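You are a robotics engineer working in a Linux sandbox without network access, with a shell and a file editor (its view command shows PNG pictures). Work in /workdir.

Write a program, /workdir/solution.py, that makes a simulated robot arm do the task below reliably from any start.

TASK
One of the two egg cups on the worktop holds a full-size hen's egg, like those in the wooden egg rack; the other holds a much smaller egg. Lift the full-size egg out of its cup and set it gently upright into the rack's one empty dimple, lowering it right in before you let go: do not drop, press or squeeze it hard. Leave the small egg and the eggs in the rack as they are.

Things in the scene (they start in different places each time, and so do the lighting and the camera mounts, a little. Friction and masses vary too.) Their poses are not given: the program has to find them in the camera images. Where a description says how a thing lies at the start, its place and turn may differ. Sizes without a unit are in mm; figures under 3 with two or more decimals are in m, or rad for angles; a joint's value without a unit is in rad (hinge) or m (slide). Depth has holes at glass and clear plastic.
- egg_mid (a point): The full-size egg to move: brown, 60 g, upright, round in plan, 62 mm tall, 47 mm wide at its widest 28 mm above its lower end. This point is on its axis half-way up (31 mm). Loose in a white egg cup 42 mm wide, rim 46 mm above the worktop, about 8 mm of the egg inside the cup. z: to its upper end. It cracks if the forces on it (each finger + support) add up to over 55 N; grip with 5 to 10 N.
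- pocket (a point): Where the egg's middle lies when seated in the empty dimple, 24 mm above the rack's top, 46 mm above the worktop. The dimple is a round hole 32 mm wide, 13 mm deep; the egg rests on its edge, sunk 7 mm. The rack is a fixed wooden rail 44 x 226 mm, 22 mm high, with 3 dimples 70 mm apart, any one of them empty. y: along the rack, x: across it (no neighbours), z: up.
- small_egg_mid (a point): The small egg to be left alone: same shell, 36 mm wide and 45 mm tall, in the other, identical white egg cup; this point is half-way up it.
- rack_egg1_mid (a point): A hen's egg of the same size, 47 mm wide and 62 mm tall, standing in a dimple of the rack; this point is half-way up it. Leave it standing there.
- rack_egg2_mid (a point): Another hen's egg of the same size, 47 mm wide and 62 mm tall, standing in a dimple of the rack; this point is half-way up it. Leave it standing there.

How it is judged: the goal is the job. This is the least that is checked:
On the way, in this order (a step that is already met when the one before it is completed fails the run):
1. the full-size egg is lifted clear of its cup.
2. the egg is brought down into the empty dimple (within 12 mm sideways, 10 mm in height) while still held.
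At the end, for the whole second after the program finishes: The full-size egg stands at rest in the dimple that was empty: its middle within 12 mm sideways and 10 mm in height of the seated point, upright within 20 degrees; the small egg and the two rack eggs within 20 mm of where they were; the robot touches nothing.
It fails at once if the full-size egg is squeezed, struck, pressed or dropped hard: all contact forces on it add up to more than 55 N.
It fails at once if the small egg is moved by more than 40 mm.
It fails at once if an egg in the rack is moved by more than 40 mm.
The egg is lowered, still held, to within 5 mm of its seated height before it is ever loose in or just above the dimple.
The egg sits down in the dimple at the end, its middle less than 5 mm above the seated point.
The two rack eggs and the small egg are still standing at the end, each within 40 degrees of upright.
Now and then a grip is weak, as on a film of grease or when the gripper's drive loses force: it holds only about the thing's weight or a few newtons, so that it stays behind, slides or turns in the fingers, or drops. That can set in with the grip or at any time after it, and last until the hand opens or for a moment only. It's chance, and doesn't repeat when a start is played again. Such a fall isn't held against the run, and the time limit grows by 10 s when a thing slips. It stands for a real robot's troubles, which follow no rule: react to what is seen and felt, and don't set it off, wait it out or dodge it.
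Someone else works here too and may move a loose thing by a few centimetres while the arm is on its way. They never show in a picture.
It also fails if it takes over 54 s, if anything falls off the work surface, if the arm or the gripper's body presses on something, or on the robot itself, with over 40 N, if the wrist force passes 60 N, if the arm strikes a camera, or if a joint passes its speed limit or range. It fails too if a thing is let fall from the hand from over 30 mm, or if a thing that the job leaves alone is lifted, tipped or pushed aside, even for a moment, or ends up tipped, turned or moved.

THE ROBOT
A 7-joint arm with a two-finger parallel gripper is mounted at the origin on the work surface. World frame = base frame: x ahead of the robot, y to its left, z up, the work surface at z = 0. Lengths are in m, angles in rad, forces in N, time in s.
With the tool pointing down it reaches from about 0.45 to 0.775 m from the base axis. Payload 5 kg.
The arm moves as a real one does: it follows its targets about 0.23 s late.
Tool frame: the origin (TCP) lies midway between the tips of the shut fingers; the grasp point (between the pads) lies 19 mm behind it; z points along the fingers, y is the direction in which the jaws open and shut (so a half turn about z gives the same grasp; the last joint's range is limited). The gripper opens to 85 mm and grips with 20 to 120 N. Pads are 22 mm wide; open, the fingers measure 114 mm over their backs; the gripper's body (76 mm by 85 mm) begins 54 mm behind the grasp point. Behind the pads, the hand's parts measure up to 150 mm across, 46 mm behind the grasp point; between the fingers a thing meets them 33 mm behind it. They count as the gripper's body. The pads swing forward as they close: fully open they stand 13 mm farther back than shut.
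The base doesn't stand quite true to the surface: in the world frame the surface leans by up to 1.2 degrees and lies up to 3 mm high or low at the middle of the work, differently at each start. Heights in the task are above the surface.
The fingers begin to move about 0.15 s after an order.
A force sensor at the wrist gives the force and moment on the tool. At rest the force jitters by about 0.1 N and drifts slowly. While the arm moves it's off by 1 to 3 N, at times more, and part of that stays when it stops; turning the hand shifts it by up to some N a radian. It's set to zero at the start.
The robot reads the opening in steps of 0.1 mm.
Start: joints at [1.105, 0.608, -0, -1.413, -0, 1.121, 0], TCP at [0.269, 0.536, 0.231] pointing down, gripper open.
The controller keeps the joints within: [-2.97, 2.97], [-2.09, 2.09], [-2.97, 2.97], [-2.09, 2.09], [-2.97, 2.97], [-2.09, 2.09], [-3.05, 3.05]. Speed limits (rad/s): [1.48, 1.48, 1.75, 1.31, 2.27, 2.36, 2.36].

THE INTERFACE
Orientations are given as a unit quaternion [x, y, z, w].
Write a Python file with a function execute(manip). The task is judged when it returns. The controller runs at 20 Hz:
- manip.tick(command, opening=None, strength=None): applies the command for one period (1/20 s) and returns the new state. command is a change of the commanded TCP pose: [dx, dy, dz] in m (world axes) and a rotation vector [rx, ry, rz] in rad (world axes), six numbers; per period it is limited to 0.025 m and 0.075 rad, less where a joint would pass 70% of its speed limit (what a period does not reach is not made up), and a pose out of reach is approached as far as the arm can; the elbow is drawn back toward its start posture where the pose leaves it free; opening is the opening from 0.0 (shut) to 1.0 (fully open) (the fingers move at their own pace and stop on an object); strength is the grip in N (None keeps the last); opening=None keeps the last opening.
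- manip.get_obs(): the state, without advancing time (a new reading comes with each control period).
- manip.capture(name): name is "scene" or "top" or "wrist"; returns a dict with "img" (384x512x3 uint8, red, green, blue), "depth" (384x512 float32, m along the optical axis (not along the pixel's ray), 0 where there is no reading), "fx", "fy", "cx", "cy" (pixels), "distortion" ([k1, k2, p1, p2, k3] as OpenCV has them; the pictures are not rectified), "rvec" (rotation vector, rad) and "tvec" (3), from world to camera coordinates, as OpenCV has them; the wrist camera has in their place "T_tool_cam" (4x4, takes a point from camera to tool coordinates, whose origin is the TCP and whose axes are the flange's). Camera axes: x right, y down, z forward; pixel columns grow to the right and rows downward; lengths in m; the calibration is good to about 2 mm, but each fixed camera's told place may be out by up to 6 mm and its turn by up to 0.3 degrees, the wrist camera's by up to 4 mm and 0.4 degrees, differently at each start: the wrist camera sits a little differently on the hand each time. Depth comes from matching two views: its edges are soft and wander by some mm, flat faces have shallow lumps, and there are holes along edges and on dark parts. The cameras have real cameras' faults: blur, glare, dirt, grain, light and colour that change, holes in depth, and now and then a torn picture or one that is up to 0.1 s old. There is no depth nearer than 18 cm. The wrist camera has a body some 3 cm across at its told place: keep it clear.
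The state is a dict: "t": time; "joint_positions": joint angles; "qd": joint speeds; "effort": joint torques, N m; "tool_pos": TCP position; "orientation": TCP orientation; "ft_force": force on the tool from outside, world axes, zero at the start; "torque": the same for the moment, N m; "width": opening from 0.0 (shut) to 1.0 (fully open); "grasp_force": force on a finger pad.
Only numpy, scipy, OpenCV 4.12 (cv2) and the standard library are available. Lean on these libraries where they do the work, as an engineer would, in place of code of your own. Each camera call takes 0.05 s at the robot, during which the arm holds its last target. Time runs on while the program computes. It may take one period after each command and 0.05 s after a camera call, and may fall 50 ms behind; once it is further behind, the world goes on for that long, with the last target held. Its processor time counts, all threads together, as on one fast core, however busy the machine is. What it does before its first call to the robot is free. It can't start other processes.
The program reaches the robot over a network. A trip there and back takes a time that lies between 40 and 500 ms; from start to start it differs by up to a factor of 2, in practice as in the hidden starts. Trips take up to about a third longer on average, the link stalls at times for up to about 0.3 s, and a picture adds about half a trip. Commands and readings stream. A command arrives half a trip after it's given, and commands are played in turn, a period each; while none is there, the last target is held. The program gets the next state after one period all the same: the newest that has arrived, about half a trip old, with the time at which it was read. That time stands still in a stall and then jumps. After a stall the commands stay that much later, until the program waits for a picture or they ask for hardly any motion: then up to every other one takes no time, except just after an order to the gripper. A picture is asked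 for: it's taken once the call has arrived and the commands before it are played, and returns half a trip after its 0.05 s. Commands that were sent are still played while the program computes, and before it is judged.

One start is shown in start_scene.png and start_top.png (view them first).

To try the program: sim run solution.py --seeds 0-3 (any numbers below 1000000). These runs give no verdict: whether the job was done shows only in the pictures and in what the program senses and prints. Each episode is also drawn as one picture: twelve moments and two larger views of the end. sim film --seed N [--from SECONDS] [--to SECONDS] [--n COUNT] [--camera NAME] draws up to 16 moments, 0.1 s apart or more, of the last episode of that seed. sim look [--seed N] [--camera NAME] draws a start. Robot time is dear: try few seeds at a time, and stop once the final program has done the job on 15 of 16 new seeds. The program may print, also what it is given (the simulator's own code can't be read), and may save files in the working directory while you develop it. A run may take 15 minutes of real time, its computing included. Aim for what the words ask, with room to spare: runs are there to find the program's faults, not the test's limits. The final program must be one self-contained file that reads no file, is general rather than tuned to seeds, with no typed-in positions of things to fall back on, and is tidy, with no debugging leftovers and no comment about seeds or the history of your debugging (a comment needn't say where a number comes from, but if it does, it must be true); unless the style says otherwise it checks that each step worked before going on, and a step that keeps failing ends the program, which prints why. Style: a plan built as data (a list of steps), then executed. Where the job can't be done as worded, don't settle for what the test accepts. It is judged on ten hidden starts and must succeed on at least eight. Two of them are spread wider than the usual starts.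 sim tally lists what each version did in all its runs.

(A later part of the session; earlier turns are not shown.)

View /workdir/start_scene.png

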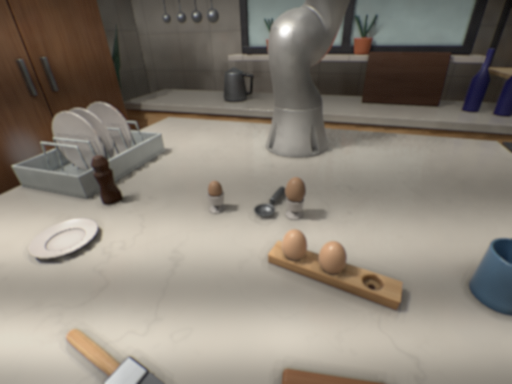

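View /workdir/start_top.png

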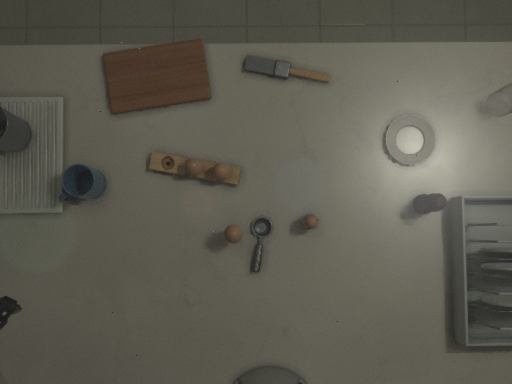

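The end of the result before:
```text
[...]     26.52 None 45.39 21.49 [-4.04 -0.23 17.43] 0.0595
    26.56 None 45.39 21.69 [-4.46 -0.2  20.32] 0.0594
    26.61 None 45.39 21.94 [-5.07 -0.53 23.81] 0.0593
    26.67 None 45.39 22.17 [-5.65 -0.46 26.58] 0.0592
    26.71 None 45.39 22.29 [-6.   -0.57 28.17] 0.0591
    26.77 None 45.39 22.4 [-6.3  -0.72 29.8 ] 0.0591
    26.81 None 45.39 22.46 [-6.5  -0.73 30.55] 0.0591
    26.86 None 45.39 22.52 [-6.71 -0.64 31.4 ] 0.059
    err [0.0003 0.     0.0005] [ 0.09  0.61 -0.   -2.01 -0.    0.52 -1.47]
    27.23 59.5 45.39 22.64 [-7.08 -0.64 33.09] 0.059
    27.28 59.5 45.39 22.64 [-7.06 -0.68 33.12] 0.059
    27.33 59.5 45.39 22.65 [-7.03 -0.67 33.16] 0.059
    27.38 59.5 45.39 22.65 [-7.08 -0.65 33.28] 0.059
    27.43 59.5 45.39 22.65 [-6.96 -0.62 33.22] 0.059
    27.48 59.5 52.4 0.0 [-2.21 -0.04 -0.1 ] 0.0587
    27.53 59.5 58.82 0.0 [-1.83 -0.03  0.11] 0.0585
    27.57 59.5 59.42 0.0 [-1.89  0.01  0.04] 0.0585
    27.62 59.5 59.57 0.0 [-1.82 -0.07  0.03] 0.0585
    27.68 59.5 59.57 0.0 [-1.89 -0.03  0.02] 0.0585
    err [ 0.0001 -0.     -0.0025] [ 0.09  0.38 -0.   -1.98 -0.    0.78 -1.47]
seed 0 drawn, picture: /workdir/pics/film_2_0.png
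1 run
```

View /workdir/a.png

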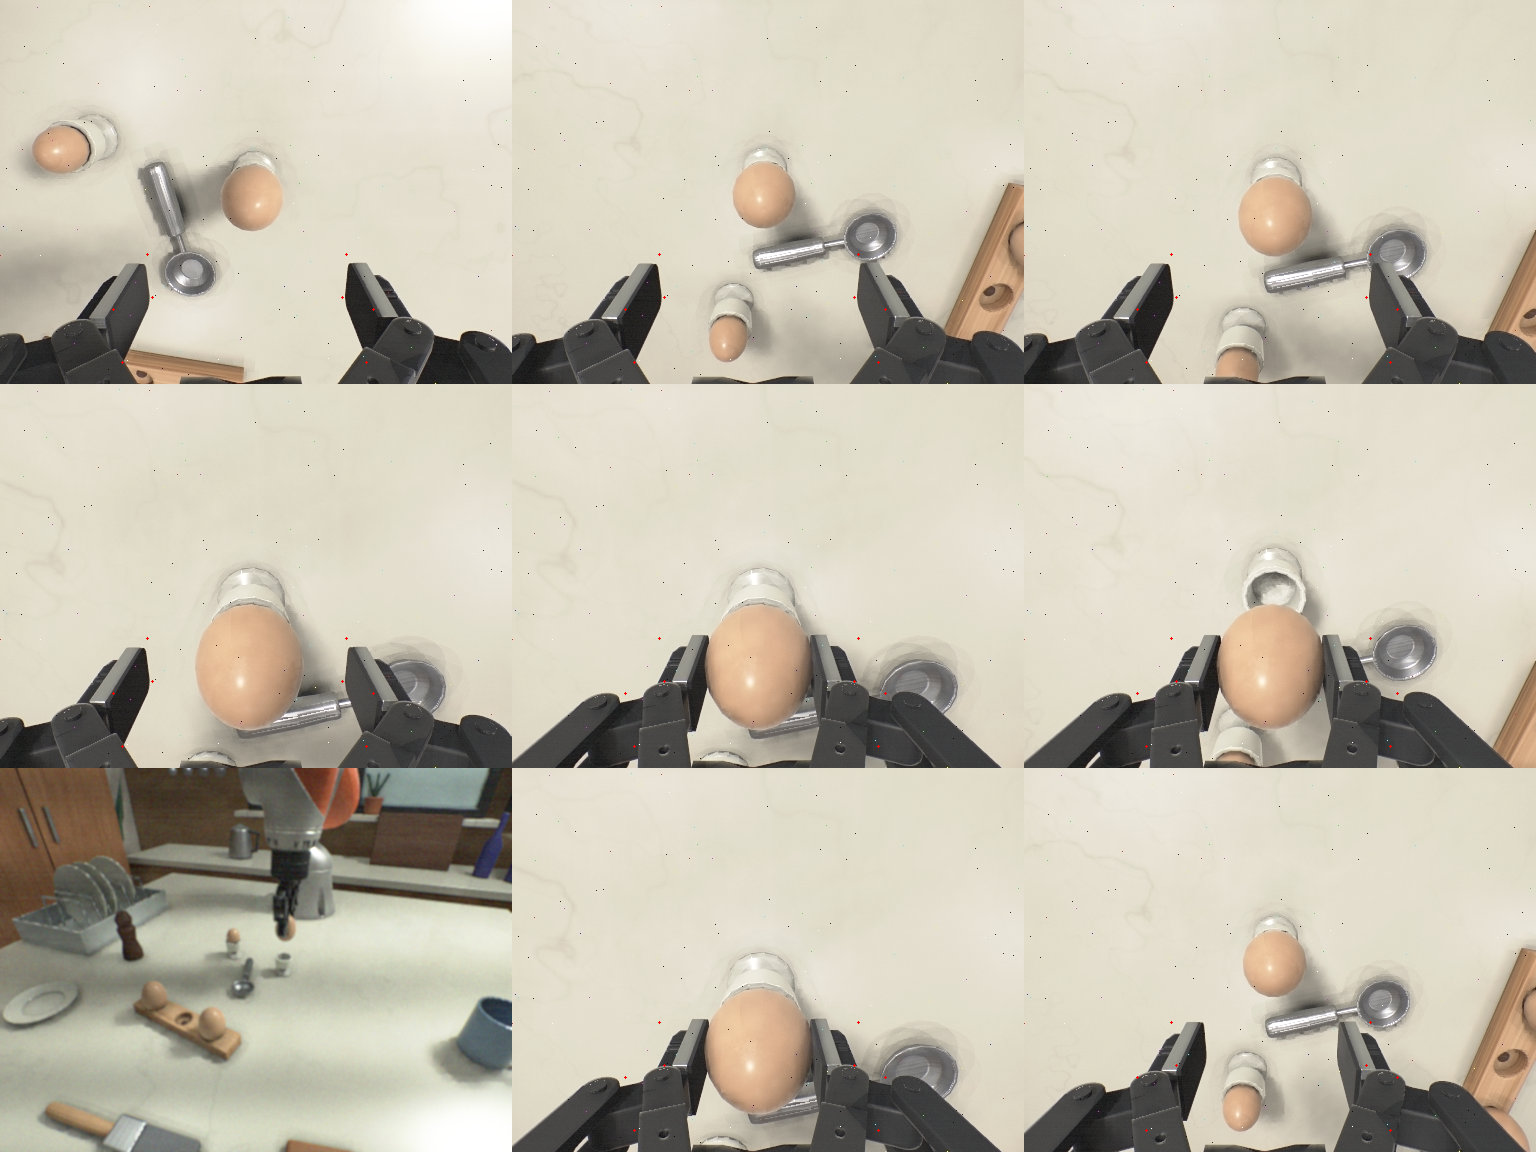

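```bash
cd /workdir; sed -n '1,/^im=np.full/p' v.py | sed 's/p_5442/q/' > w.py; cat >> w.py <<'E'
rows=[];rhs=[]
for n in ['a0','a1','a2','a3','a4','a5']:
    c=o[n];P=cloud(c);ok=(c['depth']>0)
    Q=P[ok&(abs(P[...,2])<.025)];A=np.c_[Q[:,:2]-[.438,.037],np.ones(len(Q))];w=np.ones(len(Q),bool)
    for t in(.01,.005,.003,.003):
        pl=np.linalg.lstsq(A[w],Q[w,2],rcond=None)[0];w=abs(A@pl-Q[:,2])<t
    Q=P[ok&(np.linalg.norm(P-[.438,.037,.075],axis=2)<.04)&(P[...,2]>.06)]
    r=least_squares(lambda x:sd(Q,x[:3],1),[.438,.037,.07],loss='cauchy',f_scale=.001)
    print(n,pl.round(4),r.x.round(4),(r.x[2]-pl[2]).round(4),c['T_tool_cam'][:3,3])
    rows.append(np.c_[np.eye(3),-R.from_quat(c['obs']['orientation']).as_matrix()]);rhs.append(r.x)
A=np.vstack(rows);b=np.concatenate(rhs);x=np.linalg.lstsq(A,b,rcond=None)[0];print(x,(A@x-b).round(4))
a=cv2.resize(o['a1']['img'][230:384,60:440,::-1],None,fx=4,fy=4,interpolation=cv2.INTER_NEAREST)
b=cv2.resize(o['g2']['img'][200:384,60:440,::-1],None,fx=4,fy=4,interpolation=cv2.INTER_NEAREST)
cv2.imwrite('a.png',np.vstack([a,b]))
E
python3 w.py; for s in 1 2 3 4 5 6; do sim look --seed $s --camera wrist; done; ls pics
```

View /workdir/a.png

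```text
a0 [0.0016 0.006  0.0057] [0.4401 0.0375 0.0719] 0.0661 [ 0.0832569   0.00492129 -0.1435456 ]
a1 [-0.0066  0.0094  0.0057] [0.4386 0.0369 0.0718] 0.0661 [ 0.0832569   0.00492129 -0.1435456 ]
a2 [-0.0035  0.0175  0.0055] [0.4376 0.0383 0.0717] 0.0661 [ 0.0832569   0.00492129 -0.1435456 ]
a3 [-0.0047  0.0097  0.0055] [0.4384 0.0364 0.0717] 0.0662 [ 0.0832569   0.00492129 -0.1435456 ]
a4 [-0.0076  0.0093  0.0057] [0.4384 0.0374 0.072 ] 0.0663 [ 0.0832569   0.00492129 -0.1435456 ]
a5 [-0.0064  0.0097  0.0057] [0.4385 0.037  0.0719] 0.0662 [ 0.0832569   0.00492129 -0.1435456 ]
[4.38903954e-01 3.79499754e-02 7.02784999e-02 1.09270510e-03
 4.01144085e-04 1.55159028e-03] [-0.0001  0.0001 -0.     -0.0001 -0.0001  0.0001  0.0002  0.      0.0002
  0.0001  0.     -0.0003  0.0001  0.      0.0001 -0.0001 -0.0001 -0.0001]
picture: /workdir/pics/look_7.png
picture: /workdir/pics/look_8.png
picture: /workdir/pics/look_9.png
picture: /workdir/pics/look_10.png
picture: /workdir/pics/look_11.png
picture: /workdir/pics/look_12.png
film_1_0.png
film_2_0.png
look_1.png
look_10.png
look_11.png
look_12.png
look_2.png
look_3.png
look_4.png
look_5.png
look_6.png
look_7.png
look_8.png
look_9.png
```

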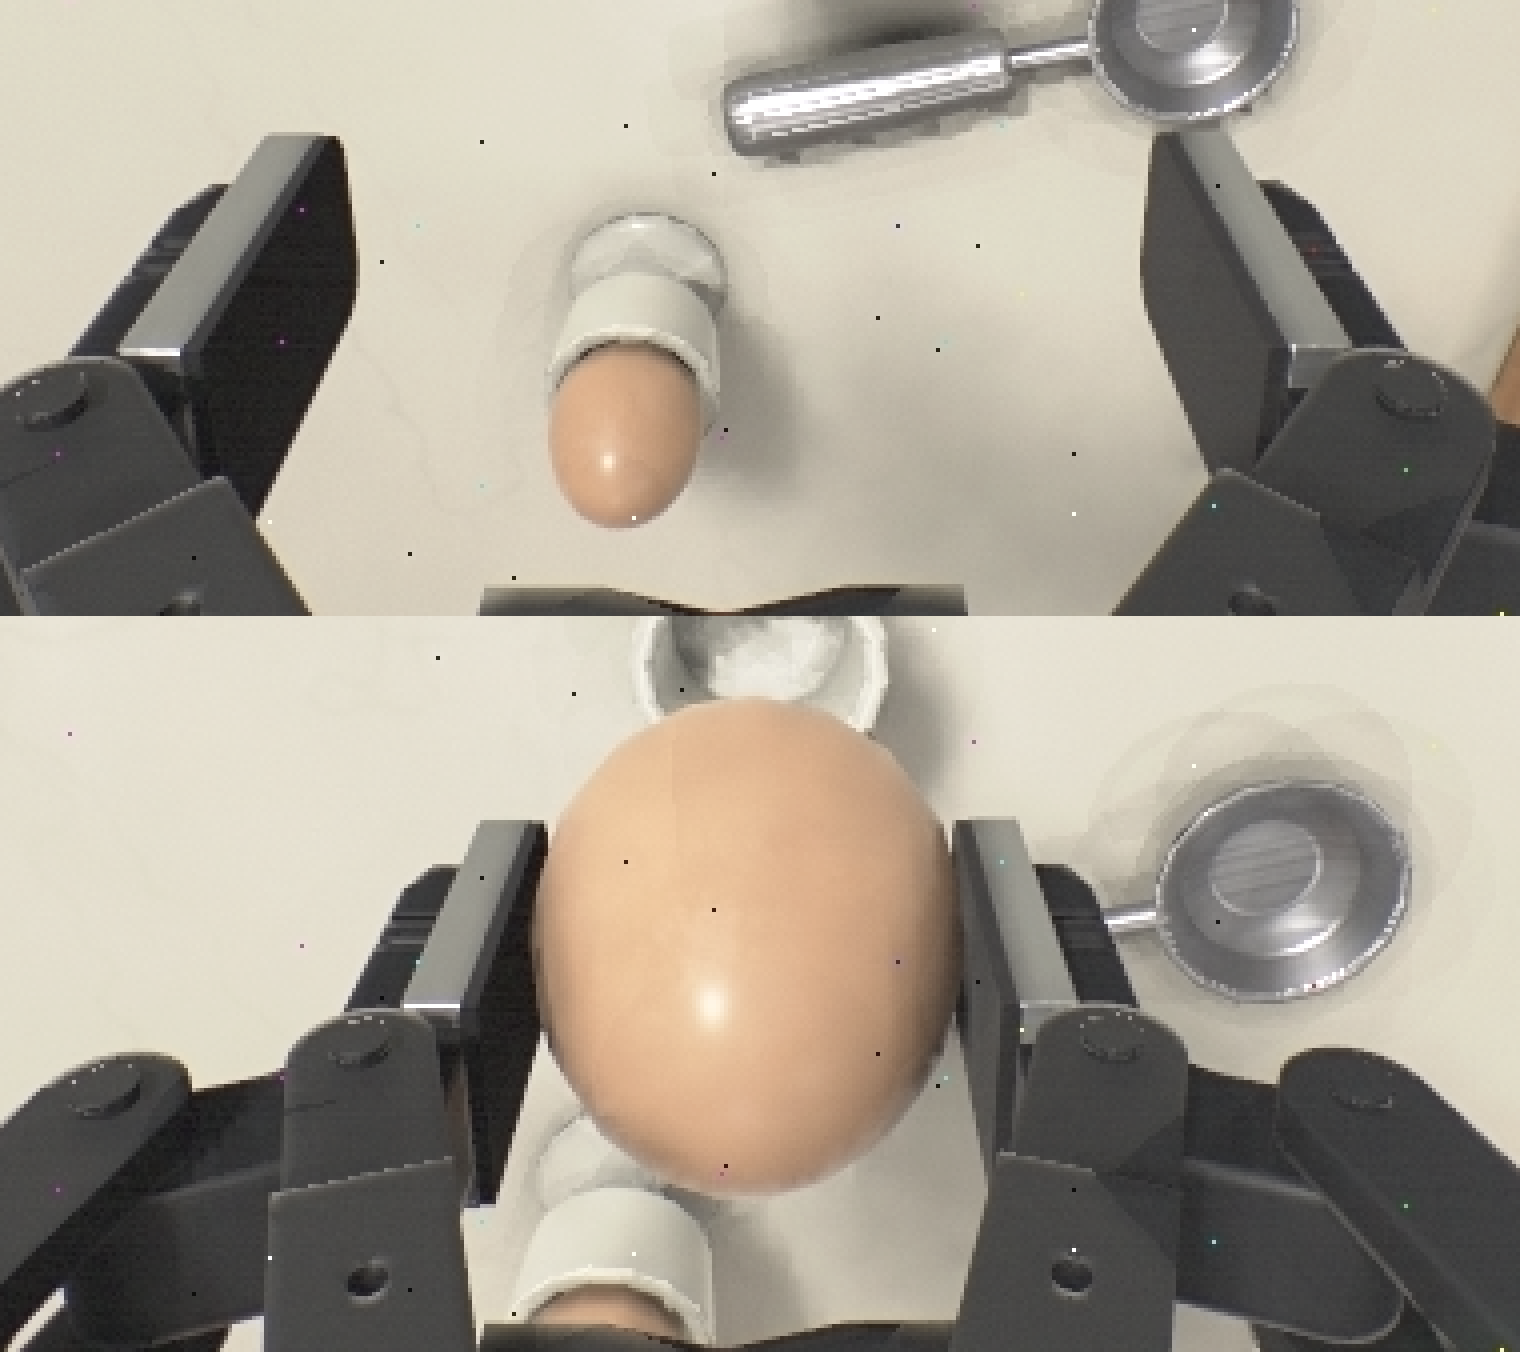

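```bash
cd /workdir; cat > solution.py <<'E'
"""Move the full-size egg from its cup into the empty dimple of the egg rack.

The fixed cameras give the rough layout. The wrist camera is calibrated on the rack's eggs
and then measures the egg. The gripper's least strength is too much for an egg, so the grip
is set through the opening while the pad force is read. The egg is seated by touch.
PLAN, at the end of the file, lists the steps. Units: m, rad, N, s.
"""
from collections import Counter, namedtuple
from itertools import combinations

import cv2
import numpy as np
from scipy.optimize import least_squares
from scipy.spatial.transform import Rotation as Rot

# The things. An egg's "waist" is the centre of its widest section.
EGG_RADIUS, EGG_BELOW, EGG_ABOVE = 0.0235, 0.028, 0.034
WAIST_IN_CUP, WAIST_IN_RACK = 0.066, 0.043
RACK_LENGTH, RACK_WIDTH, RACK_HEIGHT, RACK_PITCH = 0.226, 0.044, 0.022, 0.070

# The robot.
PERIOD = 0.05
FULL_OPENING, LEAST_STRENGTH = 0.085, 20.0
PAD_STIFFNESS = 13e3                    # pad force per m of ordered opening
SHOULDER, UPPER_ARM, FOREARM, HAND = 0.36, 0.42, 0.40, 0.30
JOINT_SPEEDS = np.array([1.48, 1.48, 1.75, 1.31, 2.27, 2.36, 2.36])

# The way the job is done.
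GRIP_FORCE, GRIP_TOLERANCE = 8.2, 1.0
APPROACH_OPENING, RELEASE_OPENING = 0.066, 0.055
GRASP_SPOT = np.array([0.0, 0.0, -0.015])   # the held egg's waist, tool frame
LOOK_SPOT = np.array([0.015, 0.0, 0.105])   # a thing being measured, tool frame
STAND_OFF = 0.060                       # straight run of the hand to and from the egg
HOVER, CREEP_FROM, CREEP_SPEED = 0.014, 0.0022, 0.0012
TOUCH_FORCE, BUMP_FORCE = 1.3, 10.0
TIME_LIMIT, SLIP_BONUS = 54.0, 10.0

UP = np.array([0.0, 0.0, 1.0])
DOWNWARD = Rot.from_euler("x", np.pi)

Egg = namedtuple("Egg", "waist axis")   # the axis points to the narrow end
Pose = namedtuple("Pose", "pos rot")
Step = namedtuple("Step", "name action remedy resume tries")


class StepFailed(Exception):
    """A step's check did not pass."""


# ---------------------------------------------------------------- geometry

def unit(v):
    return v / np.linalg.norm(v, axis=-1, keepdims=True)


def distance(a, b):
    return np.linalg.norm(a - b, axis=-1)


def plan_distance(a, b):
    return distance(a[..., :2], b[..., :2])


def angle_between(a, b):
    return np.arccos(np.clip(a @ b, -1.0, 1.0))


def wrap(angle, near=0.0, period=2 * np.pi):
    return near + (angle - near + period / 2) % period - period / 2


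def bearing(v):
    return np.arctan2(v[1], v[0])


def swing(a, b):
    """The least rotation that takes direction a to direction b."""
    return Rot.align_vectors([b], [a])[0]


def yawed(yaw):
    return Rot.from_euler("z", yaw) * DOWNWARD


def pose_with(spot, point, rot):
    """The tool pose that has the tool-frame spot at a world point."""
    return Pose(point - rot.apply(spot), rot)


def shifted(pose, offset):
    return Pose(pose.pos + offset, pose.rot)


def backed(pose, length):
    return shifted(pose, -length * pose.rot.apply(UP))


def to_tool(egg, pose):
    return Egg(pose.rot.inv().apply(egg.waist - pose.pos), pose.rot.inv().apply(egg.axis))


def to_world(egg, pose):
    return Egg(pose.rot.apply(egg.waist) + pose.pos, pose.rot.apply(egg.axis))


def yaw_and_lean(pose):
    """A pose's turn about the vertical, and its lean from straight down (rotation vector)."""
    lean = swing(-UP, pose.rot.apply(UP))
    yaw = bearing((lean.inv() * pose.rot).apply([1.0, 0.0, 0.0]))
    return wrap(yaw, bearing(pose.pos)), lean.as_rotvec()


def path(start, goal, shares):
    """Poses along a straight line, turning the way that the last joint's range allows."""
    (yaw0, lean0), (yaw1, lean1) = yaw_and_lean(start), yaw_and_lean(goal)
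    return [Pose(start.pos + s * (goal.pos - start.pos),
                 Rot.from_rotvec(lean0 + s * (lean1 - lean0)) * yawed(yaw0 + s * (yaw1 - yaw0)))
            for s in shares]


def joints_for(pose):
    """Joint angles for a pose, with the elbow straight up."""
    wrist = pose.pos - HAND * pose.rot.apply(UP) - SHOULDER * UP
    cosine = (wrist @ wrist - UPPER_ARM ** 2 - FOREARM ** 2) / (2 * UPPER_ARM * FOREARM)
    bend = np.arccos(np.clip(cosine, -1.0, 1.0))
    pitch = (np.arctan2(np.hypot(*wrist[:2]), wrist[2])
             - np.arctan2(FOREARM * np.sin(bend), UPPER_ARM + FOREARM * np.cos(bend)))
    m = (Rot.from_euler("ZY", [bearing(wrist), pitch + bend]).inv() * pose.rot).as_matrix()
    return np.array([bearing(wrist), pitch, 0.0, -bend, np.arctan2(m[1, 2], m[0, 2]),
                     np.arccos(np.clip(m[2, 2], -1.0, 1.0)), np.arctan2(m[2, 1], -m[2, 0])])


def reachable(pose):
    q = joints_for(pose)
    if not (0.35 < -q[3] < 2.07 and abs(q[4]) < 2.2 and 0.25 < q[5] < 2.0):
        return False
    return abs(wrap(q[6], q[0] - q[4] - yaw_and_lean(pose)[0])) < 2.8


def hand_clearance(pose, opening, points, table):
    """Least distance from the hand, taken as boxes, to the points and the worktop."""
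    boxes = np.array([[[0, 0, -0.027], [0.012, opening / 2 + 0.015, 0.024]],    # fingers
                      [[0, 0, -0.080], [0.020, opening / 2 + 0.038, 0.030]],    # links
                      [[0, 0, -0.125], [0.038, 0.043, 0.052]],                  # body
                      [[0, 0, -0.270], [0.065, 0.065, 0.095]],                  # wrist
                      [[0.083, 0.005, -0.144], [0.020, 0.020, 0.020]]])         # camera
    centres, halves = boxes[:, 0], boxes[:, 1]
    m = pose.rot.as_matrix()
    outside = np.maximum(abs(((points - pose.pos) @ m)[:, None] - centres) - halves, 0.0)
    lowest = table.height(centres @ m.T + pose.pos) - halves @ abs(m[2])
    return np.linalg.norm(outside, axis=2).min(initial=lowest.min())


def thinned(points, cell=0.007):
    keys = np.floor(points / cell).astype(np.int64) @ [1, 1 << 12, 1 << 24]
    return points[np.unique(keys, return_index=True)[1]]


class Plane(namedtuple("Plane", "point normal")):
    def height(self, points):
        return (points - self.point) @ self.normal

    def at_height(self, point, height):
        return point + (height - self.height(point)) * self.normal


# ---------------------------------------------------------------- vision

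class View:
    """One picture, with its depth as world points."""

    _rays = {}

    def __init__(self, name, shot, camera, tool):
        self.camera, self.tool = camera, tool
        self.matrix = np.array([[shot["fx"], 0, shot["cx"]], [0, shot["fy"], shot["cy"]], [0, 0, 1]])
        self.distortion = np.asarray(shot["distortion"], float)
        self.image = cv2.GaussianBlur(cv2.medianBlur(shot["img"], 3).astype(np.float32), (0, 0), 0.7)
        depth = shot["depth"]
        if name not in self._rays:
            pixels = np.indices(depth.shape, float)[::-1].reshape(2, -1).T
            xy = cv2.undistortPoints(pixels[:, None].copy(), self.matrix, self.distortion)
            self._rays[name] = np.dstack([xy.reshape(*depth.shape, 2), np.ones(depth.shape)])
        self.points = (self._rays[name] * depth[..., None]) @ camera.rot.as_matrix().T + camera.pos
        radius = np.hypot(self.points[..., 0], self.points[..., 1])
        self.valid = (depth > 0) & (radius > 0.25) & (radius < 0.92) & (self.points[..., 0] > 0.1)

    def project(self, points):
        local = self.camera.rot.inv().apply(points - self.camera.pos)
        return cv2.projectPoints(local, np.zeros(3), np.zeros(3), self.matrix, self.distortion)[0][:, 0]

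    def colours(self, pixels):
        return cv2.remap(self.image, pixels.astype(np.float32), None, cv2.INTER_LINEAR,
                         borderMode=cv2.BORDER_REPLICATE)

    def worktop(self):
        points = self.points[self.valid & (abs(self.points[..., 2]) < 0.03)][::11]
        if len(points) < 200:
            raise StepFailed("the worktop does not show in the depth picture")
        terms = np.c_[points[:, :2], np.ones(len(points))]
        fit = np.array([0.0, 0.0, np.median(points[:, 2])])
        for band in (0.012, 0.006, 0.003, 0.003):
            near = abs(terms @ fit - points[:, 2]) < band
            fit = np.linalg.lstsq(terms[near], points[near, 2], rcond=None)[0]
        return Plane(points[near].mean(0), unit(np.array([-fit[0], -fit[1], 1.0])))

    def raised(self, table, low, high):
        """Mask of what lies between two heights, without stray pixels."""
        height = table.height(self.points)
        mask = (self.valid & (height > low) & (height < high)).astype(np.uint8)
        return cv2.medianBlur(mask, 3) & mask

    def obstacles(self, table):
        return thinned(self.points[self.raised(table, 0.009, 0.18) > 0])


def warmth(colours):
    """Median log ratio of red to blue."""
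    return np.median(np.log((colours[..., 0] + 1.0) / (colours[..., 2] + 1.0)))


def spot_eggs(view, table):
    """The tops of the brown, egg-sized lumps in a view."""
    plain = view.image[view.raised(table, -0.004, 0.004) > 0][::17]
    count, labels, stats, _ = cv2.connectedComponentsWithStats(view.raised(table, 0.033, 0.20))
    tops = []
    for label in range(1, count):
        if stats[label, cv2.CC_STAT_AREA] < 30:
            continue
        mask = labels == label
        points, colours = view.points[mask], view.image[mask]
        heights = table.height(points)
        top = np.percentile(heights, 98)
        cap = heights > top - 0.022
        middle = points[cap].mean(0)
        spread = np.percentile(plan_distance(points[cap], middle), 90)
        if (top < 0.112 and 0.008 < spread < 0.034
                and warmth(colours[cap]) > warmth(plain) + 0.08
                and np.median(colours[cap, 0]) > 0.45 * np.median(plain[:, 0])):
            tops.append(table.at_height(points[heights > top - 0.010].mean(0), top))
    return tops


def pocket_beside(a, b, side):
    """The empty place in the row of eggs a and b: before a (-1), between (0) or after b (1)."""
    return (a + b) / 2 + side * 1.5 * RACK_PITCH * unit(b - a)


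def spot_rack(tops, points, heights):
    """The two eggs that stand on a rail, and the side of its empty dimple."""
    best_score, best = 0.6, None
    for a, b in combinations(tops, 2):
        gap = plan_distance(a, b) / RACK_PITCH
        for side in (-1, 1) if abs(gap - 1) < 0.25 else (0,) if abs(gap - 2) < 0.25 else ():
            row = unit((b - a)[:2])
            offsets = (points - (a + b + pocket_beside(a, b, side)) / 3)[:, :2]
            rail = ((abs(offsets @ row) < RACK_LENGTH / 2)
                    & (abs(offsets @ [-row[1], row[0]]) < RACK_WIDTH / 2))
            bare = np.minimum(plan_distance(points[rail], a), plan_distance(points[rail], b)) > 0.03
            level = heights[rail][bare]
            score = np.sum((level > 0.006) & (level < RACK_HEIGHT + 0.012)) / max(len(level), 50)
            if score > best_score:
                best_score, best = score, (a, b, side)
    if best is None:
        raise StepFailed("no rack with two eggs is in sight")
    return best


def shell_distance(points, egg):
    """Signed distance to the shell, taken as two half ellipsoids; exact close to it."""
    offsets = points - egg.waist
    along = offsets @ egg.axis
    across = distance(offsets, np.outer(along, egg.axis))
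    length = np.where(along > 0, EGG_ABOVE, EGG_BELOW)
    level = np.hypot(across / EGG_RADIUS, along / length)
    return level * (level - 1) / (np.hypot(across / EGG_RADIUS ** 2, along / length ** 2) + 1e-9)


def outline(view, egg, count=64):
    """Pixels around the outline that an egg would have in a view."""
    eye = view.camera.pos - egg.waist
    side = unit(np.cross(egg.axis, eye))
    frame = np.array([side, np.cross(egg.axis, side), egg.axis])
    turn = np.linspace(0, 2 * np.pi, count, endpoint=False)[:, None]
    halves = []
    for length in (EGG_ABOVE, EGG_BELOW):
        scale = np.array([EGG_RADIUS, EGG_RADIUS, length])
        e = frame @ eye / scale
        ring = np.cos(turn) * [1, 0, 0] + np.sin(turn) * unit(np.array([0, e[2], -e[1]]))
        halves.append((e / (e @ e) + np.sqrt(1 - 1 / (e @ e)) * ring) * scale)
    return view.project(np.where(halves[0][:, 2:] > 0, *halves) @ frame + egg.waist)


def edges_near(view, egg, reach):
    """Colour contrast across an egg's outline: sample pixels, their contrast, outline normals."""
    pixels = outline(view, egg)
    normals = unit(np.roll(pixels, -1, 0) - np.roll(pixels, 1, 0))[:, ::-1] * [1, -1]
    samples = pixels[:, None] + np.arange(-reach - 1, reach + 1.1, 0.5)[:, None] * normals[:, None]
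    colours = view.colours(samples)
    return samples[:, 2:-2], distance(colours[:, 4:], colours[:, :-4]), normals


def outline_support(view, egg, reach=1.5):
    """How much of an egg's outline shows as an edge, from 0 to 1."""
    return np.minimum(edges_near(view, egg, reach)[1].max(1) / 25.0, 1.0).mean()


def fit_egg(view, guess, tilt_freedom, points=np.empty((0, 3)), reaches=(5, 2.5)):
    """Fit an egg to depth points and to edges within each reach (pixels; 0: depth alone).

    Returns the egg and the cost of the fit."""
    tilt_axes = swing(UP, guess.axis).as_matrix()[:, :2]

    def egg_for(x):
        return Egg(guess.waist + x[:3] * 1e-3, unit(guess.axis + tilt_axes @ x[3:] * 0.05))

    def residuals(x, shell, edges, normals):
        egg = egg_for(x)
        terms = [x[:3] / 30, x[3:] * 0.05 / tilt_freedom, shell_distance(shell, egg) / 0.001]
        if edges is not None:
            terms.append((outline(view, egg) @ normals.T).max(0) - (edges * normals).sum(1))
        return np.concatenate(terms)

    x = np.zeros(5)
    for reach in reaches:
        edges = normals = None
        if reach:
            samples, contrast, normals = edges_near(view, egg_for(x), reach)
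            edges = samples[np.arange(len(samples)), contrast.argmax(1)]
            normals = normals * np.sign(((edges - edges.mean(0)) * normals).sum(1))[:, None]
        result = least_squares(residuals, x, args=(points, edges, normals), loss="cauchy",
                               ftol=1e-4, max_nfev=20)
        x = result.x
    return egg_for(x), result.cost


def measure_egg(view, near, table, upright=False):
    """The full-size egg closest to a point, from a wrist view; None if there is none."""
    tops = [top for top in spot_eggs(view, table) if plan_distance(top, near) < 0.10]
    if not tops:
        return None
    top = min(tops, key=lambda top: plan_distance(top, near))
    points = view.points[view.valid]
    points = points[points[:, 2] > top[2] - 0.022]
    points = points[distance(points, top) < 0.045]
    points = points[::max(1, len(points) // 300)]
    standing = Egg(top - EGG_ABOVE * table.normal, table.normal)
    egg, cost = fit_egg(view, standing, 0.005 if upright else 1.0, points, (0, 4, 2))
    if not upright and (angle_between(egg.axis, table.normal) > 0.15 or table.height(top) < 0.06):
        length = np.linalg.svd(points[:, :2] - points[:, :2].mean(0), full_matrices=False)[2][0]
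        for sign in (1, -1):
            lying = Egg(top - EGG_RADIUS * UP, sign * np.append(length, 0.0))
            other, other_cost = fit_egg(view, lying, 1.0, points, (0, 4, 2))
            if other_cost < cost:
                egg, cost = other, other_cost
    fits = np.median(abs(shell_distance(points, egg))) < 0.0012 and outline_support(view, egg) > 0.55
    return egg if fits else None


def egg_between_fingers(view, expected):
    """The egg near an expected tool-frame pose, from its outline alone; None if it isn't there."""
    guesses = [to_world(Egg(expected.waist + [0, 0, slide], Rot.from_euler("y", turn).apply(expected.axis)),
                        view.tool)
               for slide in (0, 0.003, -0.003, 0.006, 0.009, 0.012) for turn in (0, 0.25, -0.25, 0.5, 0.8)]
    guess = max(guesses, key=lambda egg: outline_support(view, egg, 2.5))
    egg = fit_egg(view, guess, 0.5)[0]
    rim = outline(view, egg)
    inside = view.colours((0.3 * rim.mean(0) + 0.7 * rim)[None])
    if outline_support(view, egg) < 0.65 or warmth(inside) < 0.12:
        return None
    return to_tool(egg, view.tool)


def calibrate(tools, sightings, normals):
    """Solve for the wrist camera's error from views of fixed points and of the worktop's normal.

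    Returns the correction (tool frame), the points and the normal."""
    def correction(x):
        return Pose(x[:3], Rot.from_rotvec(x[3:]))

    def corrected(x):
        fix = correction(x)
        turns = [tool.rot * fix.rot * tool.rot.inv() for tool in tools]
        return (np.array([turn.apply(seen - tool.pos) + tool.pos + tool.rot.apply(fix.pos)
                          for tool, turn, seen in zip(tools, turns, sightings)]),
                np.array([turn.apply(normal) for turn, normal in zip(turns, normals)]))

    def residuals(x):
        points, ups = corrected(x)
        return np.r_[(points - points.mean(0)).ravel() / 0.0003, (ups - ups.mean(0)).ravel() / 0.002,
                     x[:3] / 0.003, x[3:] / 0.004]

    x = least_squares(residuals, np.zeros(6), x_scale=1e-3).x
    points, ups = corrected(x)
    if distance(points, points.mean(0)).max() > 0.0015:
        raise StepFailed("the views of the rack disagree")
    return correction(x), points.mean(0), unit(ups.mean(0))


# ---------------------------------------------------------------- the robot

class Robot:
    """Keeps track of the commanded pose, and moves, grips and takes pictures."""

    def __init__(self, manip):
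        self.manip = manip
        self.state = manip.get_obs()
        self.target = self.home = self.pose
        self.opening = FULL_OPENING
        self.camera_fix = Pose(np.zeros(3), Rot.identity())
        self.picture_times = []

    @property
    def pose(self):
        return Pose(np.array(self.state["tool_pos"]), Rot.from_quat(self.state["orientation"]))

    @property
    def force(self):
        return np.array(self.state["ft_force"])

    @property
    def time(self):
        return self.state["t"]

    @property
    def trip(self):
        return (np.median(self.picture_times) - PERIOD) / 1.5

    def tick(self, target=None):
        target = target or self.target
        command = np.r_[target.pos - self.target.pos, (target.rot * self.target.rot.inv()).as_rotvec()]
        self.state = self.manip.tick(command, self.opening / FULL_OPENING, LEAST_STRENGTH)
        self.target = target

    def wait(self, seconds):
        """Hold still until both the commands and the readings have run on for that long."""
        end = self.time + seconds
        for _ in range(round(seconds / PERIOD)):
            self.tick()
        while self.time < end - PERIOD / 2:
            self.tick()

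    def glide(self, goal, speed=0.35, acceleration=1.0, guarded=False):
        """Send a smooth straight move; if guarded, turn back at a bump."""
        start, free = self.target, self.force
        joints = np.unwrap([joints_for(p) for p in path(start, goal, np.linspace(0, 1, 9))], axis=0)
        (yaw0, lean0), (yaw1, lean1) = yaw_and_lean(start), yaw_and_lean(goal)
        length, turn = distance(start.pos, goal.pos), np.hypot(yaw1 - yaw0, distance(lean0, lean1))
        joint_time = min(8 * (abs(np.diff(joints, axis=0)) / JOINT_SPEEDS).max() / 0.6, 4.0)
        duration = max(1.5 * max(length / speed, turn / 1.3, joint_time),
                       np.sqrt(6 * length / acceleration), np.sqrt(6 * turn / 4.0), 3 * PERIOD)
        u = np.linspace(0, 1, int(np.ceil(duration / PERIOD)) + 1)[1:]
        for pose in path(start, goal, 3 * u ** 2 - 2 * u ** 3):
            self.tick(pose)
            if guarded and distance(self.force, free) > BUMP_FORCE:
                self.glide(shifted(self.pose, 0.01 * unit(start.pos - goal.pos)), acceleration=8.0)
                raise StepFailed("the hand met something on its way")

    def settle(self, tolerance):
        """Wait for the arm; False if it came to rest short of the target."""
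        moving = self.time
        while (distance(self.pose.pos, self.target.pos) > tolerance
               or (self.pose.rot * self.target.rot.inv()).magnitude() > 4 * tolerance):
            self.tick()
            if abs(self.state["qd"]).max() > 0.02:
                moving = self.time
            if self.time - moving > 0.7 + self.trip:
                self.target = self.pose
                return False
        return True

    def move(self, goal, tolerance=0.0005, **style):
        for _ in range(3):
            self.glide(goal, **style)
            if self.settle(tolerance):
                return
        raise StepFailed("the arm does not reach its goal")

    def set_opening(self, opening, speed):
        count = int(np.ceil(abs(opening - self.opening) / (speed * PERIOD)))
        for value in np.linspace(self.opening, opening, count + 1)[1:]:
            self.opening = value
            self.tick()

    def look(self, name):
        asked = self.manip.get_obs()["t"]
        shot = self.manip.capture(name)
        self.state = self.manip.get_obs()
        self.picture_times.append(self.time - asked)
        tool, fix = self.pose, self.camera_fix
        if name == "wrist":
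            mount = np.array(shot["T_tool_cam"])
            camera = Pose(tool.pos + tool.rot.apply(fix.pos + fix.rot.apply(mount[:3, 3])),
                          tool.rot * fix.rot * Rot.from_matrix(mount[:3, :3]))
        else:
            rot = Rot.from_rotvec(np.array(shot["rvec"])).inv()
            camera = Pose(-rot.apply(np.array(shot["tvec"])), rot)
        return View(name, shot, camera, tool)


def look_pose(point, yaw, leans=(0, -0.15, 0.15, -0.3, 0.3, -0.5, 0.5)):
    """A pose for measuring a point, with the first lean away from the base that is in reach."""
    for lean in leans:
        pose = pose_with(LOOK_SPOT, point, Rot.from_rotvec(lean * unit(np.cross(UP, point))) * yawed(yaw))
        if reachable(pose):
            return pose
    raise StepFailed("the thing to look at is out of reach")


# ---------------------------------------------------------------- the steps

class Job:
    """The steps of the plan, and what they have found out."""

    def __init__(self, manip):
        self.robot = Robot(manip)
        self.deadline = TIME_LIMIT
        self.table = self.obstacles = None
        self.rack_eggs = self.empty_side = self.pocket = None
        self.bystanders = []        # the eggs to leave alone
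        self.egg = None             # the egg to move, world frame
        self.held = None            # the same while gripped, tool frame
        self.held_seen = None       # the same as the wrist camera last saw it
        self.grasp = None           # tool pose for taking the egg
        self.seat = None            # tool pose for putting it down

    def overview(self):
        """Look with both fixed cameras: egg tops, and points with their heights."""
        tops, points, heights, obstacles = [], [], [], []
        for name in ("top", "scene"):
            view = self.robot.look(name)
            table = view.worktop()
            self.table = self.table or table
            tops += [self.table.at_height(top, table.height(top)) for top in spot_eggs(view, table)
                     if all(plan_distance(top, other) > 0.03 for other in tops)]
            points.append(view.points[view.valid][::2])
            heights.append(table.height(points[-1]))
            obstacles.append(view.obstacles(table))
        self.obstacles = obstacles[0]
        return tops, np.vstack(points), np.concatenate(heights)

    def survey(self):
        tops, points, heights = self.overview()
        rack_high = [top for top in tops if abs(self.table.height(top) - WAIST_IN_RACK - EGG_ABOVE) < 0.013]
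        a, b, self.empty_side = spot_rack(rack_high, points, heights)
        self.rack_eggs = np.array([self.table.at_height(top, WAIST_IN_RACK) for top in (a, b)])
        misfits = [abs(self.table.height(top) - WAIST_IN_CUP - EGG_ABOVE) for top in tops]
        if min(misfits) > 0.012:
            raise StepFailed("no full-size egg in a cup is in sight")
        top = tops.pop(int(np.argmin(misfits)))
        self.egg = Egg(self.table.at_height(top, WAIST_IN_CUP), UP)
        self.bystanders = tops

    def measure_rack(self):
        robot, middle = self.robot, self.rack_eggs.mean(0)
        yaw = wrap(bearing(self.rack_eggs[1] - self.rack_eggs[0]) + np.pi / 2, bearing(middle), np.pi)
        tools, sightings, normals = [], [], []
        for pose in (look_pose(middle, yaw + 0.7), look_pose(middle, yaw, (-0.35, 0.35)),
                     look_pose(middle, yaw - 0.7)):
            robot.move(pose, tolerance=0.0003, speed=0.45)
            view = robot.look("wrist")
            table = view.worktop()
            eggs = [measure_egg(view, near, table, upright=True) for near in self.rack_eggs]
            if not all(eggs):
                raise StepFailed("the wrist camera does not see both rack eggs")
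            tools.append(view.tool)
            sightings.append(np.array([egg.waist for egg in eggs]))
            normals.append(table.normal)
        fix, waists, normal = calibrate(tools, sightings, normals)
        if abs(distance(*waists) - RACK_PITCH * (1 if self.empty_side else 2)) > 0.004:
            raise StepFailed("the rack eggs are not spaced like the dimples")
        robot.camera_fix, self.rack_eggs = fix, waists
        self.table = Plane(waists.mean(0) - WAIST_IN_RACK * normal, normal)
        self.pocket = self.table.at_height(pocket_beside(*waists, self.empty_side), WAIST_IN_RACK)

    def inspect_egg(self):
        """Measure the egg from straight ahead of the hand, following it if it has moved."""
        robot = self.robot
        robot.opening = FULL_OPENING
        across = bearing(self.rack_eggs[1] - self.rack_eggs[0])
        ahead = bearing(self.egg.waist)
        yaw = np.clip(wrap(across, yaw_and_lean(robot.target)[0], np.pi), ahead - 2.4, ahead + 2.4)
        for _ in range(4):
            aim = self.egg.waist
            robot.move(look_pose(aim, yaw), tolerance=0.0003)
            view = robot.look("wrist")
            table = view.worktop()
            egg = measure_egg(view, aim, table)
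            if egg is None or plan_distance(self.rack_eggs, egg.waist).min() < 0.02:
                raise StepFailed("the egg is not where it was last seen")
            self.egg = egg
            if distance(egg.waist, aim) < 0.02:
                return
        raise StepFailed("the egg keeps moving")

    def pose_cost(self, pose, opening, points):
        if not (reachable(pose) and reachable(backed(pose, STAND_OFF))):
            return np.inf
        clearance = hand_clearance(pose, opening, points, self.table)
        return 0.03 / min(clearance, 0.02) if clearance > 0.002 else np.inf

    def choose_grasp(self):
        robot, egg = self.robot, self.egg
        rot = swing(UP, egg.axis if angle_between(egg.axis, UP) > 0.1 else UP) * yawed(yaw_and_lean(robot.target)[0])
        self.grasp = pose_with(GRASP_SPOT, egg.waist, rot)
        self.seat = pose_with(GRASP_SPOT, self.pocket, yawed(yaw_and_lean(robot.target)[0]))

    def reach(self):
        robot = self.robot
        robot.opening = APPROACH_OPENING
        for pose in (backed(self.grasp, STAND_OFF), self.grasp):
            robot.move(pose, speed=0.09, guarded=True)
            view = robot.look("wrist")
            expected = to_tool(self.egg, view.tool)
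            seen = egg_between_fingers(view, expected)
            if seen is None or plan_distance(seen.waist, expected.waist) > 0.004:
                raise StepFailed("the egg has moved")

    def grip(self):
        robot = self.robot
        robot.set_opening(2 * EGG_RADIUS + 0.004, 0.06)
        robot.set_opening(2 * EGG_RADIUS - 0.0005, 0.01)
        while robot.opening > 2 * EGG_RADIUS - 0.004 and robot.time < self.deadline:
            robot.wait(0.25 + robot.trip)
            lack = GRIP_FORCE - robot.state["grasp_force"]
            if abs(lack) < GRIP_TOLERANCE:
                break
            robot.opening -= lack / PAD_STIFFNESS
        else:
            raise StepFailed("the fingers do not feel the egg")
        view = robot.look("wrist")
        egg = to_tool(self.egg, view.tool)
        self.held = Egg(egg.waist * [1, 0, 1], egg.axis)
        self.held_seen = egg_between_fingers(view, self.held)
        if self.held_seen is None:
            raise StepFailed("the egg does not show between the fingers")

    def check_hold(self):
        """Look at the held egg; returns how far it has slid since the last look."""
        for _ in range(2):
            seen = egg_between_fingers(self.robot.look("wrist"), self.held_seen)
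            if seen:
                return distance(seen.waist, self.held_seen.waist)
        raise StepFailed("the egg has slipped out of the fingers")

    def lift(self):
        self.robot.move(shifted(self.grasp, 0.006 * UP), tolerance=0.001, acceleration=0.3)
        self.check_hold()

    def carry(self):
        robot = self.robot
        level = self.table.at_height(self.pocket, 0.095 + EGG_BELOW)[2] + GRASP_SPOT[2]
        robot.glide(shifted(robot.target, (level - robot.target.pos[2]) * UP))
        robot.move(shifted(self.seat, (level - self.seat.pos[2]) * UP), tolerance=0.004)
        self.check_hold()
        robot.move(shifted(self.seat, HOVER * UP), tolerance=0.003, guarded=True)
        self.check_hold()

    def lower(self):
        robot = self.robot
        robot.move(shifted(self.seat, CREEP_FROM * UP), speed=0.03, guarded=True)
        forces = [robot.force]
        while robot.force[2] - np.median(forces, axis=0)[2] < TOUCH_FORCE:
            if robot.pose.pos[2] < self.seat.pos[2] - 0.003:
                raise StepFailed("no touch")
            forces.append(robot.force)
            robot.tick(shifted(robot.target, -CREEP_SPEED * PERIOD * UP))
        print("touch", robot.pose.pos - self.seat.pos, robot.force - np.median(forces, axis=0))
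        robot.tick(shifted(robot.target, (robot.pose.pos[2] - robot.target.pos[2]) * UP))
        robot.wait(0.3)

    def release(self):
        robot = self.robot
        robot.set_opening(2 * EGG_RADIUS + 0.001, 0.008)
        robot.set_opening(RELEASE_OPENING, 0.05)
        robot.wait(0.25 + robot.trip)
        robot.glide(backed(robot.target, STAND_OFF), speed=0.12)

    def verify(self):
        robot = self.robot
        robot.opening = FULL_OPENING
        robot.move(look_pose(self.pocket, yaw_and_lean(robot.target)[0]))
        view = robot.look("wrist")
        egg = measure_egg(view, self.pocket, view.worktop())
        print("end", egg.waist - self.pocket, np.degrees(angle_between(egg.axis, self.table.normal)))


PLAN = [Step(n, getattr(Job, n), None, None, 1) for n in
        "survey measure_rack inspect_egg choose_grasp reach grip lift carry lower release verify".split()]


def execute(manip):
    job = Job(manip)
    for step in PLAN:
        step.action(job)
E
cat > hook.py <<'E'

# ---- development recorder
import pickle as _pk, traceback as _tb
np.set_printoptions(precision=4,suppress=True,linewidth=200)
_exec=execute
class _Rec:
    def __init__(s,m): s.m=m; s.log=[]; s.shots=[]; s.step=''
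    def get_obs(s): return s.m.get_obs()
    def tick(s,c,o=None,f=None):
        if 'FAULT' in globals(): c,o=FAULT(s,c,o)
        st=s.m.tick(c,o,f); s.log.append((s.step,o,st)); return st
    def capture(s,n):
        c=s.m.capture(n); s.shots.append((s.step,n,c,s.m.get_obs())); return c
def _wrap(st):
    def f(job):
        r=job.robot.manip; r.step=st.name; r.job=job; n=len(r.log)
        try: return st.action(job)
        finally:
            L=[x[2] for x in r.log[n:]] or [job.robot.state]
            F=np.array([x['ft_force'] for x in L]);g=[x['grasp_force'] for x in L]
            print('  [%5.1f] %-18s grip %.1f..%.1f end %.1f  dF %.1f'%(job.robot.time,st.name,min(g),max(g),g[-1],np.linalg.norm(F-F[0],axis=1).max()))
    return st._replace(action=f)
PLAN=[_wrap(s) for s in PLAN]
_ebf=egg_between_fingers
def egg_between_fingers(v,e):
    r=_ebf(v,e)
    print('      hand',r and ((1e3*(r.waist-e.waist)).round(1),round(float(np.degrees(angle_between(r.axis,e.axis))),1),round(float(outline_support(v,to_world(r,v.tool))),2)))
    return r
_cal=calibrate
def calibrate(*a):
    r=_cal(*a); print('      cal',r[0].pos*1e3,r[0].rot.as_rotvec(),'gap',round(distance(*r[1])*1e3,2)); return r
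_me=measure_egg
def measure_egg(v,near,table,*a,**k):
    r=_me(v,near,table,*a,**k)
    if r is None or not k.get('upright'): print('      egg',r and (r.waist,r.axis,round(float(table.height(r.waist)),4),round(float(outline_support(v,r)),2)))
    return r
def execute(m):
    r=_Rec(m)
    try: _exec(r)
    except Exception: print(_tb.format_exc())
    name='data/r_%d.pkl'%int(abs(r.shots[0][2]['tvec'][0])*1e6)
    fx=r.job.robot.camera_fix
    print(name,'t',r.job.robot.time,'trip',round(r.job.robot.trip,3))
    _pk.dump(dict(log=r.log,shots=r.shots,fix=(fx.pos,fx.rot.as_rotvec())),open(name,'wb'))
E
cat solution.py hook.py > dev.py; sim run dev.py --seeds 1-3
```

```text
seed 1: ran (1.75 s, 0.12 s of it while the program computed)
  peaks (forces smoothed over 0.04 s; joint_speed as a share of its limit): {'wrist_N': 0.02, 'joint_speed': 0.0}
  printed:
      [  0.4] survey             grip 0.0..0.0 end 0.0  dF 0.0
      [  0.4] measure_rack       grip 0.0..0.0 end 0.0  dF 0.0
    Traceback (most recent call last):
      File "/workdir/dev.py", line 734, in execute
        try: _exec(r)
             ~~~~~^^^
      File "/workdir/dev.py", line 695, in execute
        step.action(job)
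        ~~~~~~~~~~~^^^^^
      File "/workdir/dev.py", line 712, in f
        try: return st.action(job)
                    ~~~~~~~~~^^^^^
      File "/workdir/dev.py", line 558, in measure_rack
        for pose in (look_pose(middle, yaw + 0.7), look_pose(middle, yaw, (-0.35, 0.35)),
                                                   ~~~~~~~~~^^^^^^^^^^^^^^^^^^^^^^^^^^^^
      File "/workdir/dev.py", line 507, in look_pose
        raise StepFailed("the thing to look at is out of reach")
    program.StepFailed: the thing to look at is out of reach
    
    data/r_7452.pkl t 0.3583 trip 0.061
seed 2: ran (1.97 s, 0.14 s of it while the program computed)
  peaks (forces smoothed over 0.04 s; joint_speed as a share of its limit): {'wrist_N': 0.03, 'joint_speed': 0.0}
  printed:
      [  0.5] survey             grip 0.0..0.0 end 0.0  dF 0.0
      [  0.5] measure_rack       grip 0.0..0.0 end 0.0  dF 0.0
    Traceback (most recent call last):
      File "/workdir/dev.py", line 734, in execute
        try: _exec(r)
             ~~~~~^^^
      File "/workdir/dev.py", line 695, in execute
        step.action(job)
        ~~~~~~~~~~~^^^^^
      File "/workdir/dev.py", line 712, in f
        try: return st.action(job)
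                    ~~~~~~~~~^^^^^
      File "/workdir/dev.py", line 558, in measure_rack
        for pose in (look_pose(middle, yaw + 0.7), look_pose(middle, yaw, (-0.35, 0.35)),
                                                   ~~~~~~~~~^^^^^^^^^^^^^^^^^^^^^^^^^^^^
      File "/workdir/dev.py", line 507, in look_pose
        raise StepFailed("the thing to look at is out of reach")
    program.StepFailed: the thing to look at is out of reach
    
    data/r_37994.pkl t 0.5417 trip 0.119
seed 3: ran (1.78 s, 0.11 s of it while the program computed)
  peaks (forces smoothed over 0.04 s; joint_speed as a share of its limit): {'wrist_N': 0.03, 'joint_speed': 0.0}
  printed:
      [  0.4] survey             grip 0.0..0.0 end 0.0  dF 0.0
      [  0.4] measure_rack       grip 0.0..0.0 end 0.0  dF 0.0
    Traceback (most recent call last):
      File "/workdir/dev.py", line 734, in execute
        try: _exec(r)
             ~~~~~^^^
      File "/workdir/dev.py", line 695, in execute
        step.action(job)
        ~~~~~~~~~~~^^^^^
      File "/workdir/dev.py", line 712, in f
        try: return st.action(job)
                    ~~~~~~~~~^^^^^
      File "/workdir/dev.py", line 558, in measure_rack
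        for pose in (look_pose(middle, yaw + 0.7), look_pose(middle, yaw, (-0.35, 0.35)),
                                                   ~~~~~~~~~^^^^^^^^^^^^^^^^^^^^^^^^^^^^
      File "/workdir/dev.py", line 507, in look_pose
        raise StepFailed("the thing to look at is out of reach")
    program.StepFailed: the thing to look at is out of reach
    
    data/r_2344.pkl t 0.3917 trip 0.078
3 run
```

```bash
cd /workdir; wc -l solution.py; ls data; cat > t.py <<'E'
import pickle,numpy as np
from solution import *
np.set_printoptions(precision=3,suppress=True)
o=pickle.load(open('data/q.pkl','rb'))
for s in [o['log'][0]]+[o[n]['obs'] for n in('a0','a3','a4','a5')]:
    p=Pose(s['tool_pos'],Rot.from_quat(s['orientation']));print(s['joint_positions'],joints_for(p),yaw_and_lean(p),reachable(p))
for r in(.45,.55,.7):
  pt=np.array([r,0,.043])
  for lean in(0,-.35,.35):
    p=pose_with(LOOK_SPOT, pt, Rot.from_rotvec(lean * unit(np.cross(UP, pt))) * yawed(0.1));print(r,lean,joints_for(p),yaw_and_lean(p),reachable(p))
E
python3 t.py
```

```text
695 solution.py
p_5442.pkl
q.pkl
r_2344.pkl
r_37994.pkl
r_7452.pkl
[ 1.105  0.608  0.    -1.413 -0.     1.121  0.   ] [ 1.105  0.607  0.    -1.413  0.     1.122 -3.142] (np.float64(1.104992608305376), array([ 0., -0.,  0.])) False
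[-0.054  0.382  0.166 -1.972 -0.086  0.794 -2.981] [ 0.084  0.377  0.    -1.972  0.     0.793  0.085] (np.float64(3.14130966825436), array([ 0., -0.,  0.])) False
[-0.238  0.418  0.108 -1.976  0.409  0.84  -1.985] [-0.148  0.415  0.    -1.976  0.462  0.858  1.111] (np.float64(1.5587504199180513), array([ 0.348, -0.002,  0.   ])) False
[ 0.435  0.451 -0.153 -1.927 -0.347  0.902 -1.032] [ 0.311  0.446  0.    -1.926 -0.424  0.924  2.176] (np.float64(1.5602439590898358), array([-0.352, -0.002,  0.   ])) True
[ 0.084  0.453  0.003 -1.997 -0.006  0.69  -1.469] [ 0.086  0.452  0.    -1.996 -0.004  0.691  1.671] (np.float64(1.559898212453061), array([-0.002, -0.002,  0.   ])) True
0.45 0 [-0.003  0.41   0.    -1.998 -0.     0.733  3.038] (np.float64(0.09999999999999964), array([-0., -0.,  0.])) False
0.45 -0.35 [-0.005  0.245  0.    -2.387  0.011  0.16   3.026] (np.float64(0.10000000000000009), array([-0.  , -0.35,  0.  ])) False
0.45 0.35 [-0.003  0.689  0.    -1.574 -0.001  1.228  3.039] (np.float64(0.09999999999999964), array([-0.  ,  0.35,  0.  ])) False
0.55 0 [-0.003  0.587  0.    -1.697 -0.     0.858  3.039] (np.float64(0.10000000000000009), array([-0., -0.,  0.])) False
0.55 -0.35 [-0.004  0.409  0.    -2.12   0.005  0.263  3.033] (np.float64(0.10000000000000009), array([-0.  , -0.35,  0.  ])) False
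0.55 0.35 [-0.002  0.889  0.    -1.194 -0.001  1.409  3.04 ] (np.float64(0.10000000000000009), array([-0.  ,  0.35,  0.  ])) False
0.7 0 [-0.002  0.889  0.    -1.139 -0.     1.114  3.039] (np.float64(0.10000000000000009), array([-0., -0.,  0.])) False
0.7 -0.35 [-0.003  0.656  0.    -1.671  0.002  0.464  3.037] (np.float64(0.10000000000000009), array([-0.  , -0.35,  0.  ])) False
0.7 0.35 [-0.002  1.488  0.    -0.    -0.001  2.004  3.04 ] (np.float64(0.10000000000000009), array([-0.  ,  0.35,  0.  ])) False
```

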